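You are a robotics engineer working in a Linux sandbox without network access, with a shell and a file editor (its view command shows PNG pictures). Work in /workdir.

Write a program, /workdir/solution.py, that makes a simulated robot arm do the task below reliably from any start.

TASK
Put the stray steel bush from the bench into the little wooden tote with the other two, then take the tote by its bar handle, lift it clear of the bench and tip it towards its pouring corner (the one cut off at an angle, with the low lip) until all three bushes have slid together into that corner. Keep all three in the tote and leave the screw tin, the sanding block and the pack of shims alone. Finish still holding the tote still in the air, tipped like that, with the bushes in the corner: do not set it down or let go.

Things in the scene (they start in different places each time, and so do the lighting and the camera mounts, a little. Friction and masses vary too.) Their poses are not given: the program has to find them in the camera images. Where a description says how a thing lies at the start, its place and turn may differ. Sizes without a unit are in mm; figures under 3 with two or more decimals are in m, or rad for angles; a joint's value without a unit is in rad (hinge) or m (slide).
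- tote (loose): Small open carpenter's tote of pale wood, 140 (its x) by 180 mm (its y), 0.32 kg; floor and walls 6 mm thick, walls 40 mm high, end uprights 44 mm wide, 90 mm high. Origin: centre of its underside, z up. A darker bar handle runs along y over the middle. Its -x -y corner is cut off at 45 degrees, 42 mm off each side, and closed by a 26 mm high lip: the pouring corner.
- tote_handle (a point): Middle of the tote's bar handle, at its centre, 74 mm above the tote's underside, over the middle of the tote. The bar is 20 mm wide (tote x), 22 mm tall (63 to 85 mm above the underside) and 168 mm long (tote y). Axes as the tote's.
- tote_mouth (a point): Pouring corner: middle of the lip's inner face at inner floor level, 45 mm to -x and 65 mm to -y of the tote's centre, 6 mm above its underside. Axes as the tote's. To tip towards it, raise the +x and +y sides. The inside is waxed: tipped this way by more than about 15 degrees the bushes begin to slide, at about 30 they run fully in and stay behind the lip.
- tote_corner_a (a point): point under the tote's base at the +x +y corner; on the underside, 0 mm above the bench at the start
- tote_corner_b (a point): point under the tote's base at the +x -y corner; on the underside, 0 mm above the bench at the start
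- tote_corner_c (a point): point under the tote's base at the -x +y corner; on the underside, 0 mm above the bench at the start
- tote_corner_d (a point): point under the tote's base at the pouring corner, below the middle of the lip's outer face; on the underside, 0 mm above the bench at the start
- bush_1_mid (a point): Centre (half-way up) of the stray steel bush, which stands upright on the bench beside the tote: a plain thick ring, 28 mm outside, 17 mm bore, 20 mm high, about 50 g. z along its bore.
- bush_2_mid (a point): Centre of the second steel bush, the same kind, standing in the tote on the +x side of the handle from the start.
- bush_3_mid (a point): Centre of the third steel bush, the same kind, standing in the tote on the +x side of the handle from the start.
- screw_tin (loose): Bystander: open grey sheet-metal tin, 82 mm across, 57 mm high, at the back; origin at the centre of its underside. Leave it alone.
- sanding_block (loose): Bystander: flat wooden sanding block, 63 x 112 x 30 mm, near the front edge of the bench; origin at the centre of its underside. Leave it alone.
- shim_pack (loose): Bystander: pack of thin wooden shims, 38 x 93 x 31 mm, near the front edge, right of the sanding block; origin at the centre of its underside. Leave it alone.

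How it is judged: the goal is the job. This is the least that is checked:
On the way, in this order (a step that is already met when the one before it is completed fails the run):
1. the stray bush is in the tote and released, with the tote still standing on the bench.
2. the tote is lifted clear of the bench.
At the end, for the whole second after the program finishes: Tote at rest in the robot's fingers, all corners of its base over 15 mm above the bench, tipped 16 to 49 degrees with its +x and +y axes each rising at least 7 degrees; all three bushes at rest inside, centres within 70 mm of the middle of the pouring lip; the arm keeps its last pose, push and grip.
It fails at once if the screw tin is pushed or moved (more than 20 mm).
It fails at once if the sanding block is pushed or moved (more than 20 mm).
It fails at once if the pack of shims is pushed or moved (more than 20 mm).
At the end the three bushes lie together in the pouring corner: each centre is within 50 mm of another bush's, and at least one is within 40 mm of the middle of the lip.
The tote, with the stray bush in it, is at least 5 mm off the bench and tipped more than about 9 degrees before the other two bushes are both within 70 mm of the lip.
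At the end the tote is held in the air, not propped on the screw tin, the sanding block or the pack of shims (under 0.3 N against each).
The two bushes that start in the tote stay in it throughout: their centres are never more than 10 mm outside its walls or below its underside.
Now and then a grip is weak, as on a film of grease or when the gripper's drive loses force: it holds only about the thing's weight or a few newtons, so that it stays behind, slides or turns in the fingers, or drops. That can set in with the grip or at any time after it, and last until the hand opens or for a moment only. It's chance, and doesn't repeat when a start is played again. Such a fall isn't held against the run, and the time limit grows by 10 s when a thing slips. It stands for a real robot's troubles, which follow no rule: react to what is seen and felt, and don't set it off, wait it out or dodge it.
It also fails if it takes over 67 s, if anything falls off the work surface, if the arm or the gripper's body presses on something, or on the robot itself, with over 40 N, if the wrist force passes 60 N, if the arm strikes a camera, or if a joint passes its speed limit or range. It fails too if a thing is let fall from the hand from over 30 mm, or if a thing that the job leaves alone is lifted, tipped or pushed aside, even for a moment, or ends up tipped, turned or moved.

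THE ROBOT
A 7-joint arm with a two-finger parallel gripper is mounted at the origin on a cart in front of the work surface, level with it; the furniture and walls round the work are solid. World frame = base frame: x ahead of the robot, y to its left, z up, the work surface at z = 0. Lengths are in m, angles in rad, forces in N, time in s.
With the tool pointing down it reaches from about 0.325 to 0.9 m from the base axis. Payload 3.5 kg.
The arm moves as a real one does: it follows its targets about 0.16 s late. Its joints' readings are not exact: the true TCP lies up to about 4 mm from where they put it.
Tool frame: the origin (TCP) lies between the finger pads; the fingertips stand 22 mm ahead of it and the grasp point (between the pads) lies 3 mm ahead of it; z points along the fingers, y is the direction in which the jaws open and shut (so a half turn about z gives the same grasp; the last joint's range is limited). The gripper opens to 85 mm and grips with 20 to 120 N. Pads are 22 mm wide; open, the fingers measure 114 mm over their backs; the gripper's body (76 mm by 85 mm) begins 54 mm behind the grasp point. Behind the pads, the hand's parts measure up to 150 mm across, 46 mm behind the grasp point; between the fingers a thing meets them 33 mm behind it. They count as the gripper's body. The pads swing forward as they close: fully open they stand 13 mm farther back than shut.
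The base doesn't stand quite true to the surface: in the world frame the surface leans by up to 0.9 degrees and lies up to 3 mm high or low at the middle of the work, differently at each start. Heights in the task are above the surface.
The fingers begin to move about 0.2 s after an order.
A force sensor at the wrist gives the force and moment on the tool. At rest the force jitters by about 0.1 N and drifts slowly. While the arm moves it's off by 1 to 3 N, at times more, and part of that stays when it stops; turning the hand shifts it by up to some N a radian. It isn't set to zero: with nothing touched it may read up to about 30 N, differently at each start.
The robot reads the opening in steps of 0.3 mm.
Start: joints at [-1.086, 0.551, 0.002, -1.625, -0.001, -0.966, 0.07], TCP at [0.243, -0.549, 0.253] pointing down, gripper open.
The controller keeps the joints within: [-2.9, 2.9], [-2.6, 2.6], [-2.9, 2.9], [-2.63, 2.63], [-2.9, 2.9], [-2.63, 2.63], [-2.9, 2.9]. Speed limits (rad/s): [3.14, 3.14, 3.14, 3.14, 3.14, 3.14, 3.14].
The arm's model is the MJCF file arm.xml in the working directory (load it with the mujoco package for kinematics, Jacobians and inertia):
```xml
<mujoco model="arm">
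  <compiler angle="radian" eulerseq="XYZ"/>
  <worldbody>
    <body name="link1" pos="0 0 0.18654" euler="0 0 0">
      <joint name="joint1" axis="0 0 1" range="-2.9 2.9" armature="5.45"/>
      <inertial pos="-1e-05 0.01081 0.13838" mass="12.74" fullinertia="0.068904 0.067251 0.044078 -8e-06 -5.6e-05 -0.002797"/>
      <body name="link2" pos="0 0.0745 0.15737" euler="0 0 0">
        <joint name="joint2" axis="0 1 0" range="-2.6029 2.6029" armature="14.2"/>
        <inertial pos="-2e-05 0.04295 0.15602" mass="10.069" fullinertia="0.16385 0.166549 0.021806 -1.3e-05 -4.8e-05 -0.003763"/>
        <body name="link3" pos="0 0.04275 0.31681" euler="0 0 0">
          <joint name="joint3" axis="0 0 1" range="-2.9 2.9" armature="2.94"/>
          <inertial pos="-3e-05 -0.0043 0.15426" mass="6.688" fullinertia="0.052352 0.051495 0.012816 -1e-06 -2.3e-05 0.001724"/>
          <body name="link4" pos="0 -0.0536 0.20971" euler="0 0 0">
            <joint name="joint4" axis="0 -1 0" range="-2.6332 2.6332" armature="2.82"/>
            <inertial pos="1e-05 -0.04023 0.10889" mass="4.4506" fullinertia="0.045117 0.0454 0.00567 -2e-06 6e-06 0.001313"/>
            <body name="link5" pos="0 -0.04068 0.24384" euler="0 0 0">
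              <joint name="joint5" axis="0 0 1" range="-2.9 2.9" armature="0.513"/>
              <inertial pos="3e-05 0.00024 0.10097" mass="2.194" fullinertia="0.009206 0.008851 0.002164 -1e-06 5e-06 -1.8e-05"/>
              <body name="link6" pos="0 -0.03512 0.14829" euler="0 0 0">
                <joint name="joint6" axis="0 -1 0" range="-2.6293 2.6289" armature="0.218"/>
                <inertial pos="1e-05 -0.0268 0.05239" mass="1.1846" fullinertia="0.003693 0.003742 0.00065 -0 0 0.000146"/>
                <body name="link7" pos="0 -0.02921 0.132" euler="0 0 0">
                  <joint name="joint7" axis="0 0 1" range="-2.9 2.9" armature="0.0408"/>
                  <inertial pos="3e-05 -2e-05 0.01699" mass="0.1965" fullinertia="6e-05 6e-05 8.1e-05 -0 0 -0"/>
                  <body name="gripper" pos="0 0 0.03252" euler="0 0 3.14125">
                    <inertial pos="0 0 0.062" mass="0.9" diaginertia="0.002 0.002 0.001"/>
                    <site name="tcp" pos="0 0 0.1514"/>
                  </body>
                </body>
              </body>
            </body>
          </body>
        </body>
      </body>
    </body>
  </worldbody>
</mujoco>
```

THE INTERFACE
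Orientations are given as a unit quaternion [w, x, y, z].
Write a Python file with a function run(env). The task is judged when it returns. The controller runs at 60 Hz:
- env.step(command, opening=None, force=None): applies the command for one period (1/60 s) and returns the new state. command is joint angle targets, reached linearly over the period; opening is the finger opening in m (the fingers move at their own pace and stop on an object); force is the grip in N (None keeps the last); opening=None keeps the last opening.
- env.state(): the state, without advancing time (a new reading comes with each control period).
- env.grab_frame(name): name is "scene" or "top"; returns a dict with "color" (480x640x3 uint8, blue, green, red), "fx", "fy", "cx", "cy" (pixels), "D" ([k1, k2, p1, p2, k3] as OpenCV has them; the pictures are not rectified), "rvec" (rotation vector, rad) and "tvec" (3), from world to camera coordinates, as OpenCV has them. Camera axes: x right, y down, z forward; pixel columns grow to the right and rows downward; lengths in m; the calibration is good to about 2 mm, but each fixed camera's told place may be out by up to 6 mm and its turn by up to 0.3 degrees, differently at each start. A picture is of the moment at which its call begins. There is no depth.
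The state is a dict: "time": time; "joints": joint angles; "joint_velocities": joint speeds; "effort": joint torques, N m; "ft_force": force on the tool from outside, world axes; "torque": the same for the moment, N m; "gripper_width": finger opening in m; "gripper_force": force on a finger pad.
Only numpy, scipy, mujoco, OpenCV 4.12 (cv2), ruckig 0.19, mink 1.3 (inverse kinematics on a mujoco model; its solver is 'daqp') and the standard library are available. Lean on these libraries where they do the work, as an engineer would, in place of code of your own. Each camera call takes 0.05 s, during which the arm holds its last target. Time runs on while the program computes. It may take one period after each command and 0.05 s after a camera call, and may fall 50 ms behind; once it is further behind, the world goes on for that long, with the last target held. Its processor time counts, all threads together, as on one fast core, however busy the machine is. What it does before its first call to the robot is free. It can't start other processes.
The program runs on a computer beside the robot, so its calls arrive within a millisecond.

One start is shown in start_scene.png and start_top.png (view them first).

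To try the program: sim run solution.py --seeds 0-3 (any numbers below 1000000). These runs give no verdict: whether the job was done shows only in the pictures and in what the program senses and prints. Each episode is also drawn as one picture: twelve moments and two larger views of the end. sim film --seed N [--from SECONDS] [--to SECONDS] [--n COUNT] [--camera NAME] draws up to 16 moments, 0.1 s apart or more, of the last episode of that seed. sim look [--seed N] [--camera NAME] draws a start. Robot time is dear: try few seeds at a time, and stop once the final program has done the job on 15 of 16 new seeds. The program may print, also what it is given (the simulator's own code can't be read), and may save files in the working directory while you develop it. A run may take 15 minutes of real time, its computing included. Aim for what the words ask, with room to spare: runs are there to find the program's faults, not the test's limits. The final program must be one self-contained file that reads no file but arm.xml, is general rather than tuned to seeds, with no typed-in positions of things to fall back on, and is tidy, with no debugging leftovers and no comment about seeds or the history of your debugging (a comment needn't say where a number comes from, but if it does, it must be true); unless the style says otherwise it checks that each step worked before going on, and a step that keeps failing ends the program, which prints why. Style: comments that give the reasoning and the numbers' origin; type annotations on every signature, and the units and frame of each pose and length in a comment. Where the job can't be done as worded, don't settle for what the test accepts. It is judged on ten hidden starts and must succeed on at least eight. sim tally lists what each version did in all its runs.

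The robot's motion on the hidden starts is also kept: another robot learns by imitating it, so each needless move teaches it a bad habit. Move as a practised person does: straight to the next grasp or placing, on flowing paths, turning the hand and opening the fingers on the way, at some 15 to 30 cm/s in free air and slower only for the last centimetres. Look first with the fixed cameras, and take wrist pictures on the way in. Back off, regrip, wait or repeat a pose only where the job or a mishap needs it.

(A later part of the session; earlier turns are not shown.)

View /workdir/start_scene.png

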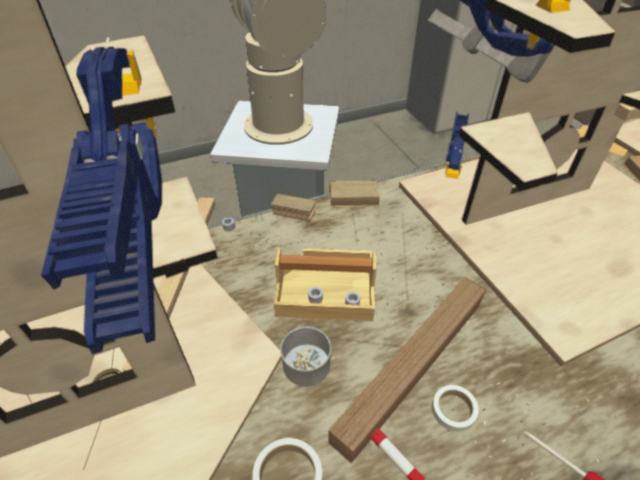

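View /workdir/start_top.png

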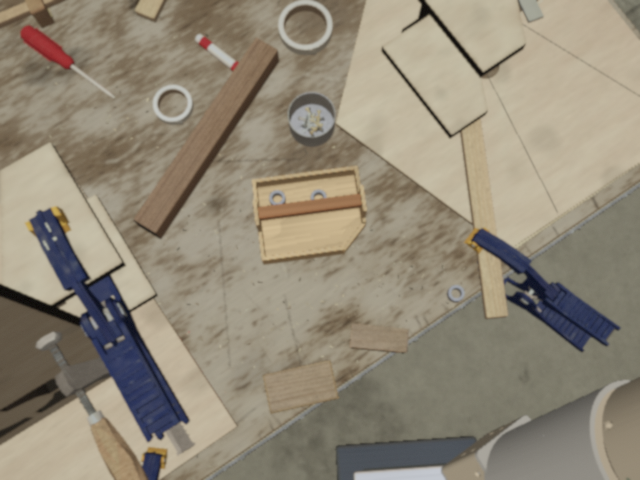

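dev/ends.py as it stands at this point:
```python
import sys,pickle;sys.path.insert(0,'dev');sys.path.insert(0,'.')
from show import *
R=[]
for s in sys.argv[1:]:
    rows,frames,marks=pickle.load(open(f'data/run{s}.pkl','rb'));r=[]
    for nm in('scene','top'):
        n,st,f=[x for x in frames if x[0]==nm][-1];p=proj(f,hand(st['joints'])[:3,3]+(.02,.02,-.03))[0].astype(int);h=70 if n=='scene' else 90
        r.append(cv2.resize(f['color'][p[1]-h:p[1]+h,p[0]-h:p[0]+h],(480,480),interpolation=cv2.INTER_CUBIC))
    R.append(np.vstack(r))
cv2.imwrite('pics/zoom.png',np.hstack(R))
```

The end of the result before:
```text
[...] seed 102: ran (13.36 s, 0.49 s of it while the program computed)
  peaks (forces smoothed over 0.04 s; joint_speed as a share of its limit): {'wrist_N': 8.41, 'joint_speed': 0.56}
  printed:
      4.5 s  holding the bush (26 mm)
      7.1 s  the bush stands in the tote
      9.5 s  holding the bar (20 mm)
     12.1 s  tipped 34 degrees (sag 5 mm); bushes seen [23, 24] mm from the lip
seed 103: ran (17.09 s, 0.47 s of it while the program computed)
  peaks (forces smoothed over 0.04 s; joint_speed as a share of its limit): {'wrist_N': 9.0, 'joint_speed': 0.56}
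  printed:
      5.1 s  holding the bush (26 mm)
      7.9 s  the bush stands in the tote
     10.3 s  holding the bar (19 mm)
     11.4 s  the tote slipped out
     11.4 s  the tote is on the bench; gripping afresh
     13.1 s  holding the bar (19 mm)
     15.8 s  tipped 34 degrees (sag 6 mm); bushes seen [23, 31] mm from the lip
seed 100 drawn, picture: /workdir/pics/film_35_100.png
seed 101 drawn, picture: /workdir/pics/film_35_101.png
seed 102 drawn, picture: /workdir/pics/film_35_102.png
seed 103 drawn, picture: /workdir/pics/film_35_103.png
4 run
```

```bash
cd /workdir && ls pics | tail -20 && python3 -c "
import cv2,numpy as np
rows=[]
for s in range(100,104):
    im=cv2.imread(f'pics/film_35_{s}.png'); print(im.shape)
    rows.append(im[675:])
cv2.imwrite('dev/m.png',np.vstack(rows))
"; sim tally | tail -20
```

View /workdir/dev/m.png

```text
film_26_4.png
film_27_9.png
film_28_2.png
film_29_14.png
film_30_12.png
film_31_12.png
film_35_100.png
film_35_101.png
film_35_102.png
film_35_103.png
grid.png
look_1.png
m_scene0.png
m_scene1.png
m_top0.png
m_top1.png
part_0_0.png
part_1_3.png
plot.png
zoom.png
(1125, 1200, 3)
(1125, 1200, 3)
(1125, 1200, 3)
(1125, 1200, 3)
versions 1-1: 4 runs
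version 2, dev/cap.py: 12 runs, on seeds 4-15; peak wrist force 0 N, highest fall 0 mm, largest shift of a thing to be left alone 0 mm
version 3, dev/x1.py: 1 runs, on seeds 3; peak wrist force 23 N, highest fall 2 mm, largest shift of a thing to be left alone 0 mm
version 4, dev/logged.py: 4 runs, on seeds 0,5,11,14; peak wrist force 25 N, highest fall 3 mm, largest shift of a thing to be left alone 0 mm
version 5, dev/x2.py: 2 runs, on seeds 0,5; peak wrist force 25 N, highest fall 2 mm, largest shift of a thing to be left alone 0 mm
version 6, dev/x2.py: 2 runs, on seeds 0,5; peak wrist force 10 N, highest fall 3 mm, largest shift of a thing to be left alone 0 mm
version 7, dev/faulty.py: 1 runs, on seeds 4; peak wrist force 9 N, highest fall 2 mm, largest shift of a thing to be left alone 0 mm
version 8, dev/faulty.py: 1 runs, on seeds 9; peak wrist force 8 N, highest fall 63 mm, largest shift of a thing to be left alone 0 mm
version 9, dev/faulty.py: 1 runs, on seeds 2; peak wrist force 9 N, highest fall 41 mm, largest shift of a thing to be left alone 0 mm
version 10, dev/faulty.py: 1 runs, on seeds 14; peak wrist force 9 N, highest fall 24 mm, largest shift of a thing to be left alone 0 mm
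version 11, dev/faulty.py: 1 runs, on seeds 12; peak wrist force 11 N, highest fall 62 mm, largest shift of a thing to be left alone 1 mm
version 12, dev/faulty.py: 1 runs, on seeds 12; peak wrist force 12 N, highest fall 80 mm, largest shift of a thing to be left alone 0 mm
version 13, solution.py as it stands: 4 runs, on seeds 100-103; peak wrist force 10 N, highest fall 3 mm, largest shift of a thing to be left alone 0 mm
```

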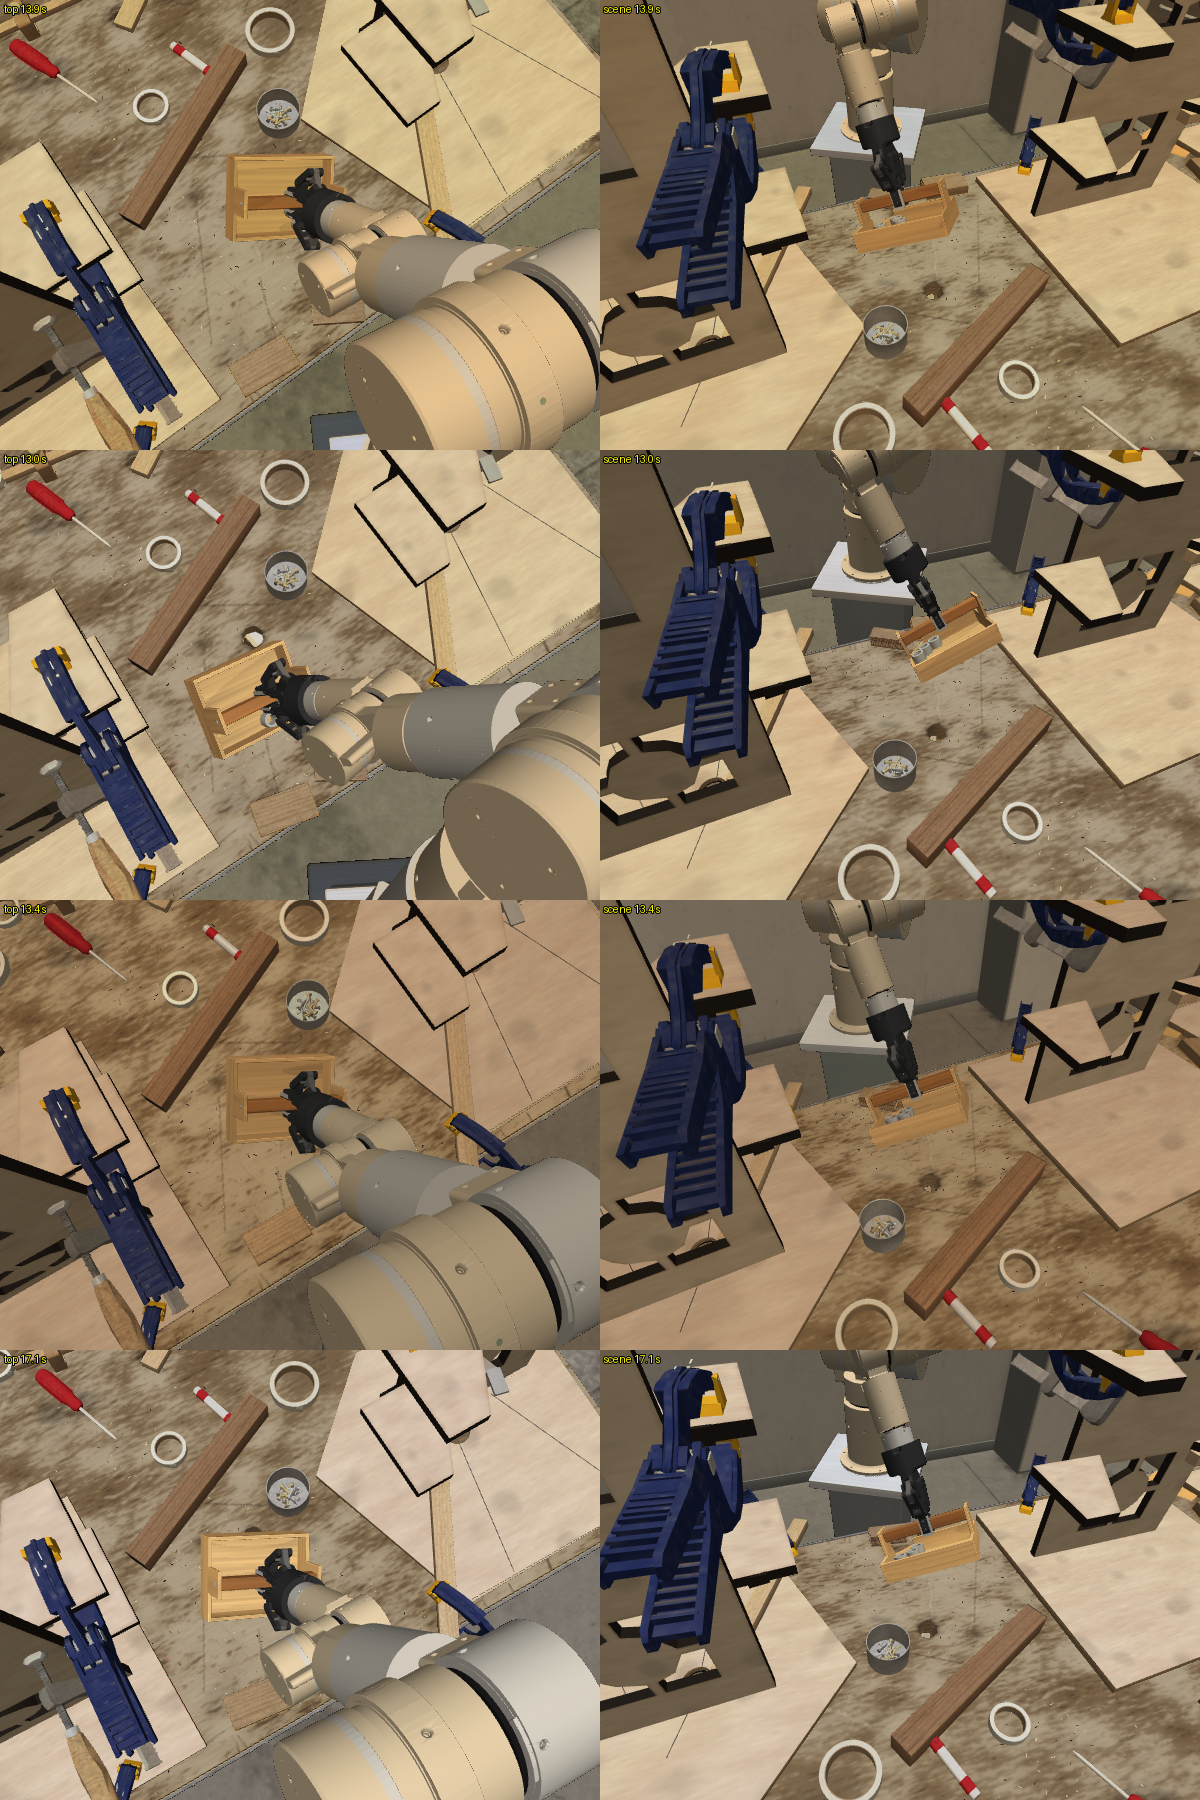

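```bash
cd /workdir && cat > dev/ends.py <<'E'
import cv2,numpy as np,sys,glob,os
tiles=[]
for s in sys.argv[1:]:
    f=max(glob.glob(f'pics/film_*_{s}.png'),key=os.path.getmtime)
    im=cv2.imread(f)[675:]
    c=cv2.resize(im[130:280,820:1020],None,fx=4,fy=4,interpolation=cv2.INTER_CUBIC)
    cv2.putText(c,s,(5,25),0,0.9,(0,255,255),2)
    tiles.append(c)
while len(tiles)%2: tiles.append(np.zeros_like(tiles[0]))
cv2.imwrite('dev/m.png',np.vstack([np.hstack(tiles[i:i+2]) for i in range(0,len(tiles),2)]))
E
python3 dev/ends.py 100 101 102 103; sim run solution.py --seeds 104-107
```

View /workdir/dev/m.png

```text
seed 104: ran (12.78 s, 0.48 s of it while the program computed)
  peaks (forces smoothed over 0.04 s; joint_speed as a share of its limit): {'wrist_N': 9.34, 'joint_speed': 0.54}
  printed:
      4.6 s  holding the bush (26 mm)
      6.8 s  the bush stands in the tote
      9.2 s  holding the bar (20 mm)
     11.5 s  tipped 34 degrees (sag -0 mm); bushes seen [23, 24] mm from the lip
seed 105: ran (13.0 s, 0.48 s of it while the program computed)
  peaks (forces smoothed over 0.04 s; joint_speed as a share of its limit): {'wrist_N': 7.8, 'joint_speed': 0.54}
  printed:
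      4.5 s  holding the bush (26 mm)
      6.9 s  the bush stands in the tote
      9.3 s  holding the bar (20 mm)
     11.7 s  tipped 34 degrees (sag 3 mm); bushes seen [23, 24] mm from the lip
seed 106: ran (16.29 s, 0.59 s of it while the program computed)
  peaks (forces smoothed over 0.04 s; joint_speed as a share of its limit): {'wrist_N': 14.16, 'joint_speed': 0.54}
  printed:
      4.4 s  holding the bush (26 mm)
      4.9 s  the carry was broken off for a weak grip or a touch
      7.6 s  holding the bush (26 mm)
     10.2 s  the bush stands in the tote
     12.6 s  holding the bar (20 mm)
     15.0 s  tipped 34 degrees (sag -3 mm); bushes seen [23, 27] mm from the lip
seed 107: ran (13.1 s, 0.48 s of it while the program computed)
  peaks (forces smoothed over 0.04 s; joint_speed as a share of its limit): {'wrist_N': 8.62, 'joint_speed': 0.55}
  printed:
      4.6 s  holding the bush (26 mm)
      6.9 s  the bush stands in the tote
      9.3 s  holding the bar (20 mm)
     11.8 s  tipped 33 degrees (sag 0 mm); bushes seen [23, 24] mm from the lip
seed 104 drawn, picture: /workdir/pics/film_39_104.png
seed 105 drawn, picture: /workdir/pics/film_39_105.png
seed 106 drawn, picture: /workdir/pics/film_39_106.png
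seed 107 drawn, picture: /workdir/pics/film_39_107.png
4 run
```

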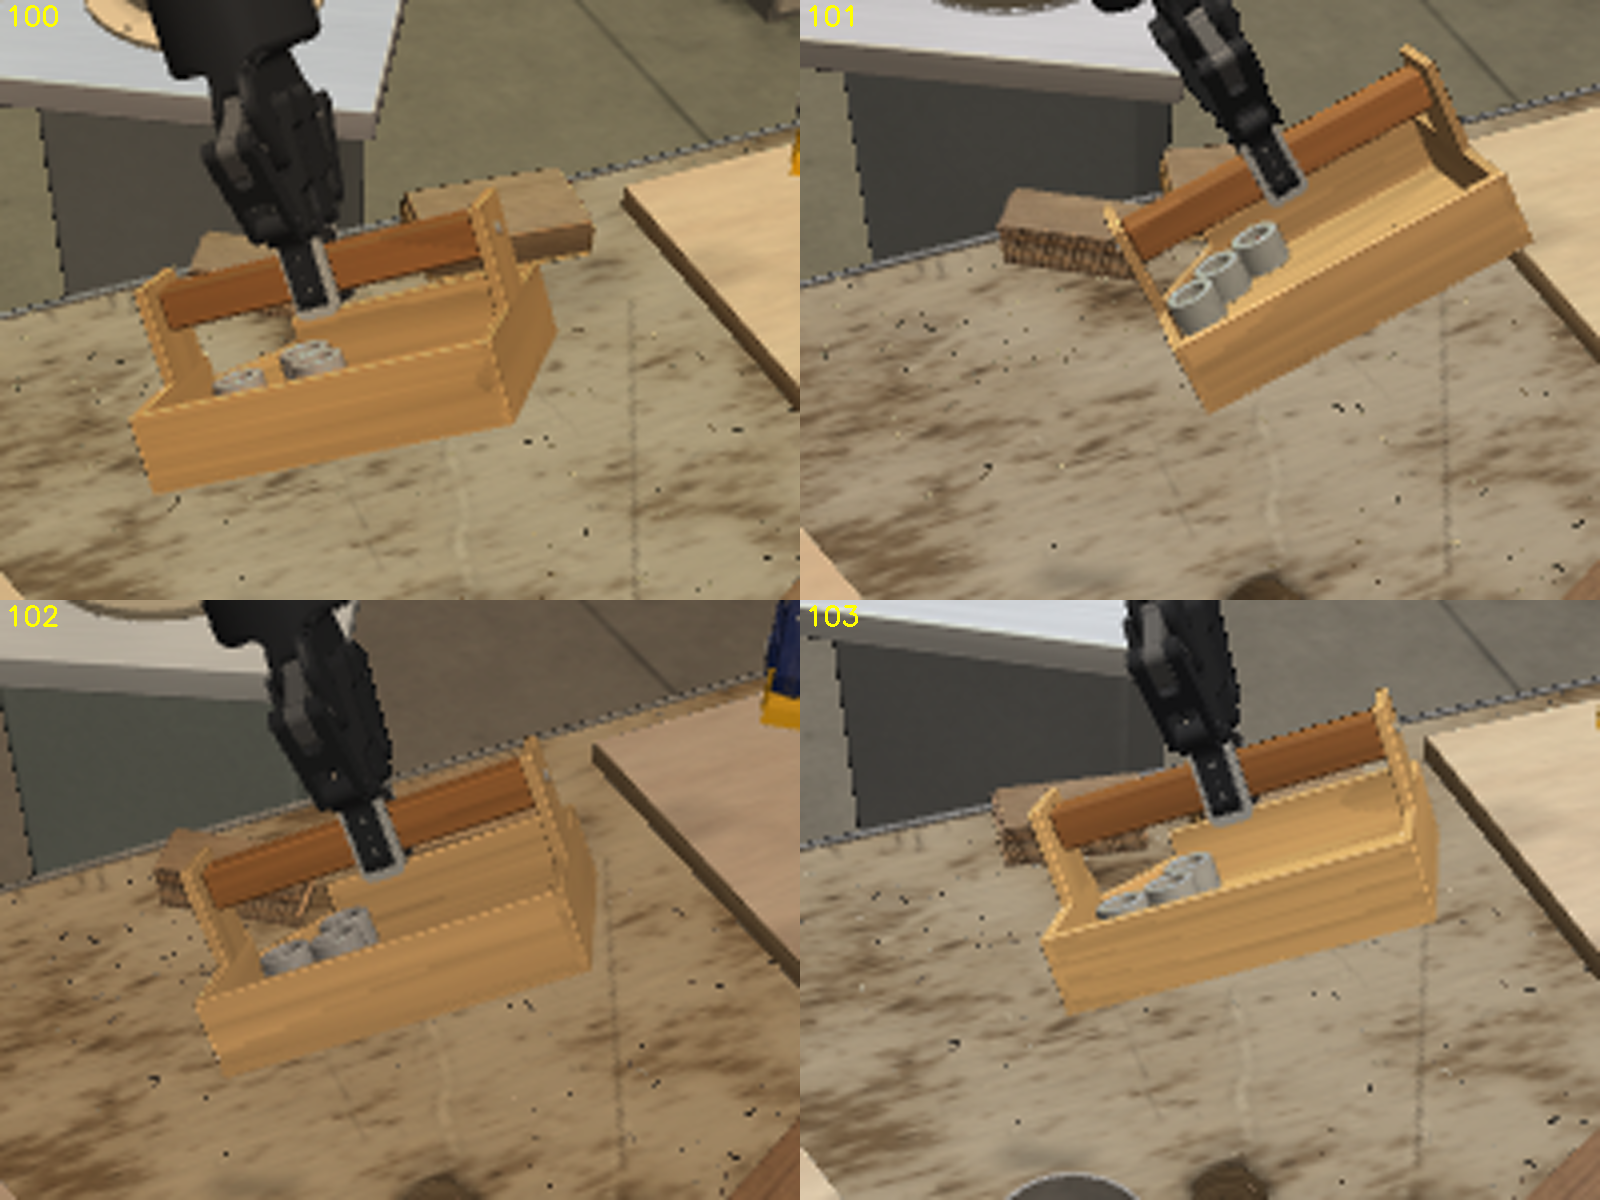

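```bash
cd /workdir && python3 dev/ends.py 104 105 106 107; sim film --seed 106 --from 4.0 --to 8.0 --n 12 --camera scene; sim tally | tail -1
```

View /workdir/dev/m.png

View /workdir/pics/film_39_106.png

```text
picture: /workdir/pics/part_2_106.png
version 13, solution.py as it stands: 8 runs, on seeds 100-107; peak wrist force 14 N, highest fall 3 mm, largest shift of a thing to be left alone 0 mm
```

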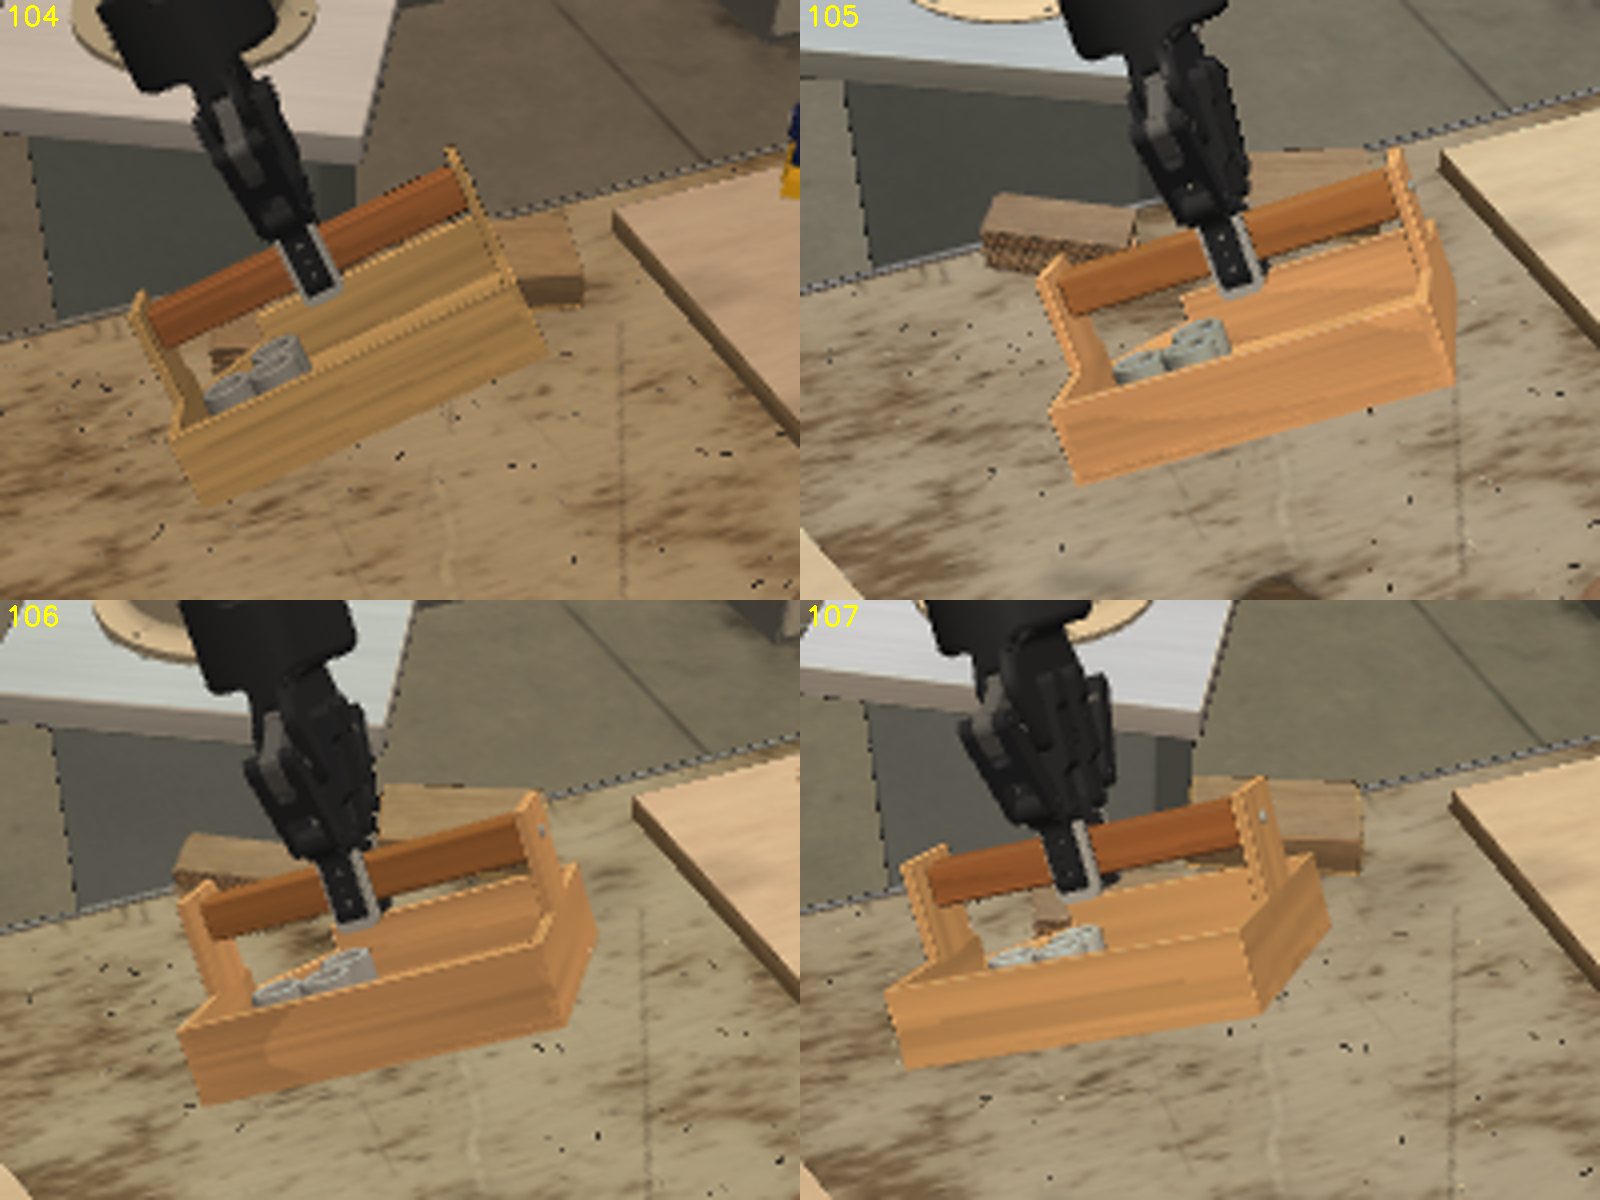

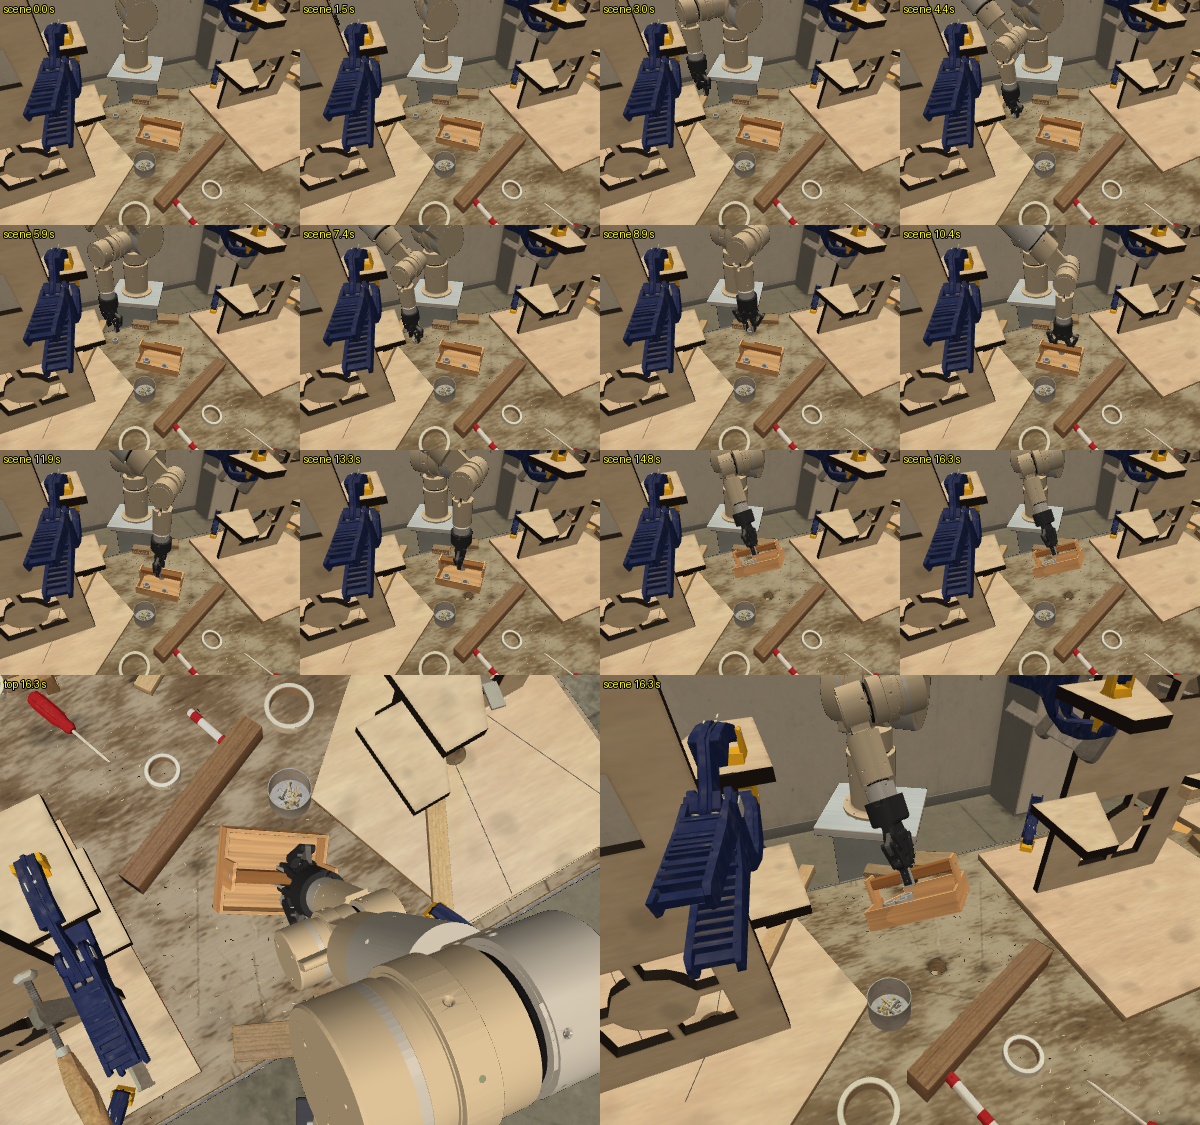

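View /workdir/pics/part_2_106.png

```bash
cd /workdir && grep -n "broken off" -B45 -A25 solution.py | sed -n 1,130p; sim run solution.py --seeds 108-111
```

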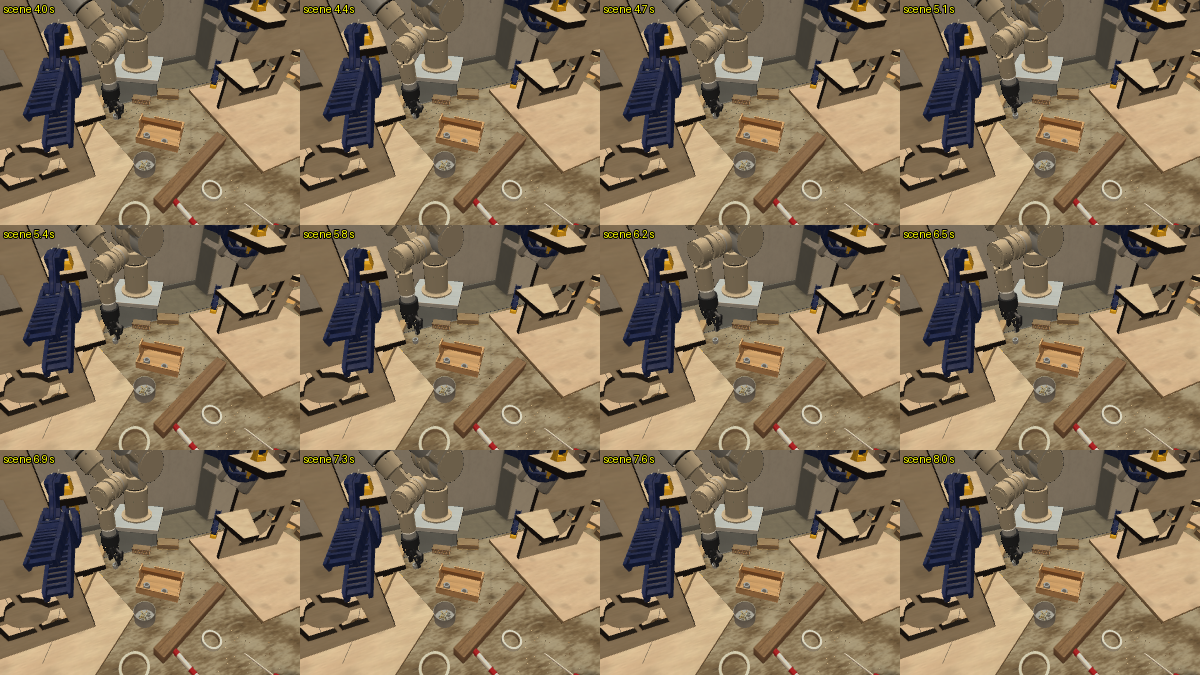

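```text
793-        return poses[best], min(to_blocks[best], to_tote[best])
794-
795-    def carry_path(self, grasp: Array, spot: Array) -> list[Array]:
796-        """Corners of the lowest arch from a grasp to the spot that clears the tote and the blocks."""
797-        points = np.vstack([SHUT_HAND.edge_points[::6], BUSH.edge_points[::3] - (0, 0, BUSH_GRASP)])
798-        for steep, height in itertools.product((False, True), (0.08, 0.11, 0.14)):
799-            corners = [raised(grasp, height / 2)] * steep + [
800-                raised(grasp, height), self.leaning_right(raised(spot, height)), raised(spot, height / 5), spot]
801-            path, _ = curve([grasp, *corners], 40)
802-            gaps = clearance(apply(np.array([hand_transform(pose) for pose in path]), points),
803-                             [(TOTE, self.tote), *self.blocks])
804-            from_ends = np.minimum(*(np.linalg.norm(path[:, :2] - end[:2], axis=1) for end in (grasp, spot)))
805-            if np.all((gaps > 0.015) | (gaps > from_ends + 0.007) | (from_ends < 0.001)):
806-                break
807-        return corners
808-
809-    def put_bush_in_tote(self, attempt: int) -> None:
810-        """One try at moving the stray bush; afterwards `stray` is None or its new place."""
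811-        robot = self.robot
812-        spot = self.free_spot()
813-        grasp, room = self.bush_grasp(spot[5], attempt)
814-        # A bush held off the pads' middle (m, along them) shares the gap evenly with the fingers.
815-        off_middle = apply(np.linalg.inv(hand_transform(grasp)), at_height(self.stray, BUSH_HEIGHT / 2))[0]
816-        spot[:3] -= hand_transform(spot)[:3, 0] * off_middle / 2
817-        carry = self.carry_path(grasp, spot)
818-        # With less room than the cameras' error, come down slowly enough to stop on a touch.
819-        robot.lower(self.way_to(grasp, 0.18), creep=(0.012, 0.06) if room > 0.008 else (0.04, 0.015), opening=OPEN)
820-        if robot.pose[2] > grasp[2] + 0.006:
821-            return self.recover("the hand met something on its way down to the bush")
822-        robot.grip(BUSH_GRIP)
823-        if robot.empty():
824-            return self.recover("the fingers closed on nothing")
825-        self.say(f"holding the bush ({robot.width * 1000:.0f} mm)")
826-
827-        # If the grip weakens at lift-off the bush is best put back; later, best got into the tote.
828-        def losing_it() -> bool:
829-            return robot.empty() or (robot.slipping() and robot.pose[2] < 0.07
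830-                                     and np.linalg.norm(robot.pose[:2] - grasp[:2]) < 0.015)
831-
832-        arrived = robot.lower(carry, creep=(0.015, 0.05), until=losing_it)
833-        if robot.empty():
834-            return self.recover("the bush slipped out")
835-        if not arrived and np.linalg.norm(robot.pose[:2] - spot[:2]) > 0.03:
836-            robot.lower([raised(grasp, robot.pose[2] - grasp[2]), raised(grasp, 0.008)],
837-                        creep=(0.015, 0.04), until=robot.empty)
838:            return self.recover("the carry was broken off for a weak grip or a touch")
839-        self.settle_bush(spot)
840-
841-        robot.hold(LAG, opening=0.044)  # 8 mm either side of the bush; the fingers move just after this
842-        if robot.empty():
843-            return self.recover("the bush slipped out")
844-        self.follow_tote(self.cameras.look("scene"))  # in case it was nudged
845-        robot.hold(0.1)
846-        self.stray = None
847-        self.say("the bush stands in the tote")
848-
849-    def settle_bush(self, spot: Array) -> None:
850-        """If the bush stopped on the wall or the bar, short of the spot, move over and go on down."""
851-        robot = self.robot
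852-        for _ in range(TRIES):
853-            # A bush that has slid down the pads touches the floor up to 12 mm early.
854-            if robot.pose[2] < spot[2] + 0.012 or robot.empty():
855-                return
856-            on_wall = robot.pose[2] < spot[2] + WALL_TOP
857-            self.say(f"the bush met the tote's {'wall' if on_wall else 'bar'}; moving over")
858-            spot = np.r_[spot[:3] + self.tote[:3, 0] * (0.006 if on_wall else -0.006), spot[3:]]
859-            robot.lower([raised(robot.pose, 0.01), raised(spot, robot.pose[2] + 0.01 - spot[2]), spot],
860-                        speed=0.03, until=robot.empty)
861-        raise Failure("the bush won't go down into the tote")
862-
863-    # ---- after a mishap ----
seed 108: ran (13.22 s, 0.53 s of it while the program computed)
  peaks (forces smoothed over 0.04 s; joint_speed as a share of its limit): {'wrist_N': 10.32, 'joint_speed': 0.54}
  printed:
      4.6 s  holding the bush (26 mm)
      7.0 s  the bush stands in the tote
      9.4 s  holding the bar (20 mm)
     11.9 s  tipped 34 degrees (sag -3 mm); bushes seen [25, 32] mm from the lip
seed 109: ran (13.19 s, 0.53 s of it while the program computed)
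  peaks (forces smoothed over 0.04 s; joint_speed as a share of its limit): {'wrist_N': 9.59, 'joint_speed': 0.54}
  printed:
      4.4 s  holding the bush (27 mm)
      6.9 s  the bush stands in the tote
      9.3 s  holding the bar (20 mm)
     11.9 s  tipped 34 degrees (sag 3 mm); bushes seen [24, 27] mm from the lip
seed 110: ran (12.92 s, 0.52 s of it while the program computed)
  peaks (forces smoothed over 0.04 s; joint_speed as a share of its limit): {'wrist_N': 9.61, 'joint_speed': 0.54}
  printed:
      4.7 s  holding the bush (26 mm)
      6.9 s  the bush stands in the tote
      9.3 s  holding the bar (20 mm)
     11.6 s  tipped 34 degrees (sag -1 mm); bushes seen [16, 31, 48] mm from the lip
seed 111: ran (12.72 s, 0.52 s of it while the program computed)
  peaks (forces smoothed over 0.04 s; joint_speed as a share of its limit): {'wrist_N': 9.09, 'joint_speed': 0.54}
  printed:
      4.3 s  holding the bush (26 mm)
      6.7 s  the bush stands in the tote
      9.1 s  holding the bar (20 mm)
     11.4 s  tipped 33 degrees (sag -2 mm); bushes seen [31, 31] mm from the lip
seed 108 drawn, picture: /workdir/pics/film_43_108.png
seed 109 drawn, picture: /workdir/pics/film_43_109.png
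seed 110 drawn, picture: /workdir/pics/film_43_110.png
seed 111 drawn, picture: /workdir/pics/film_43_111.png
4 run
```

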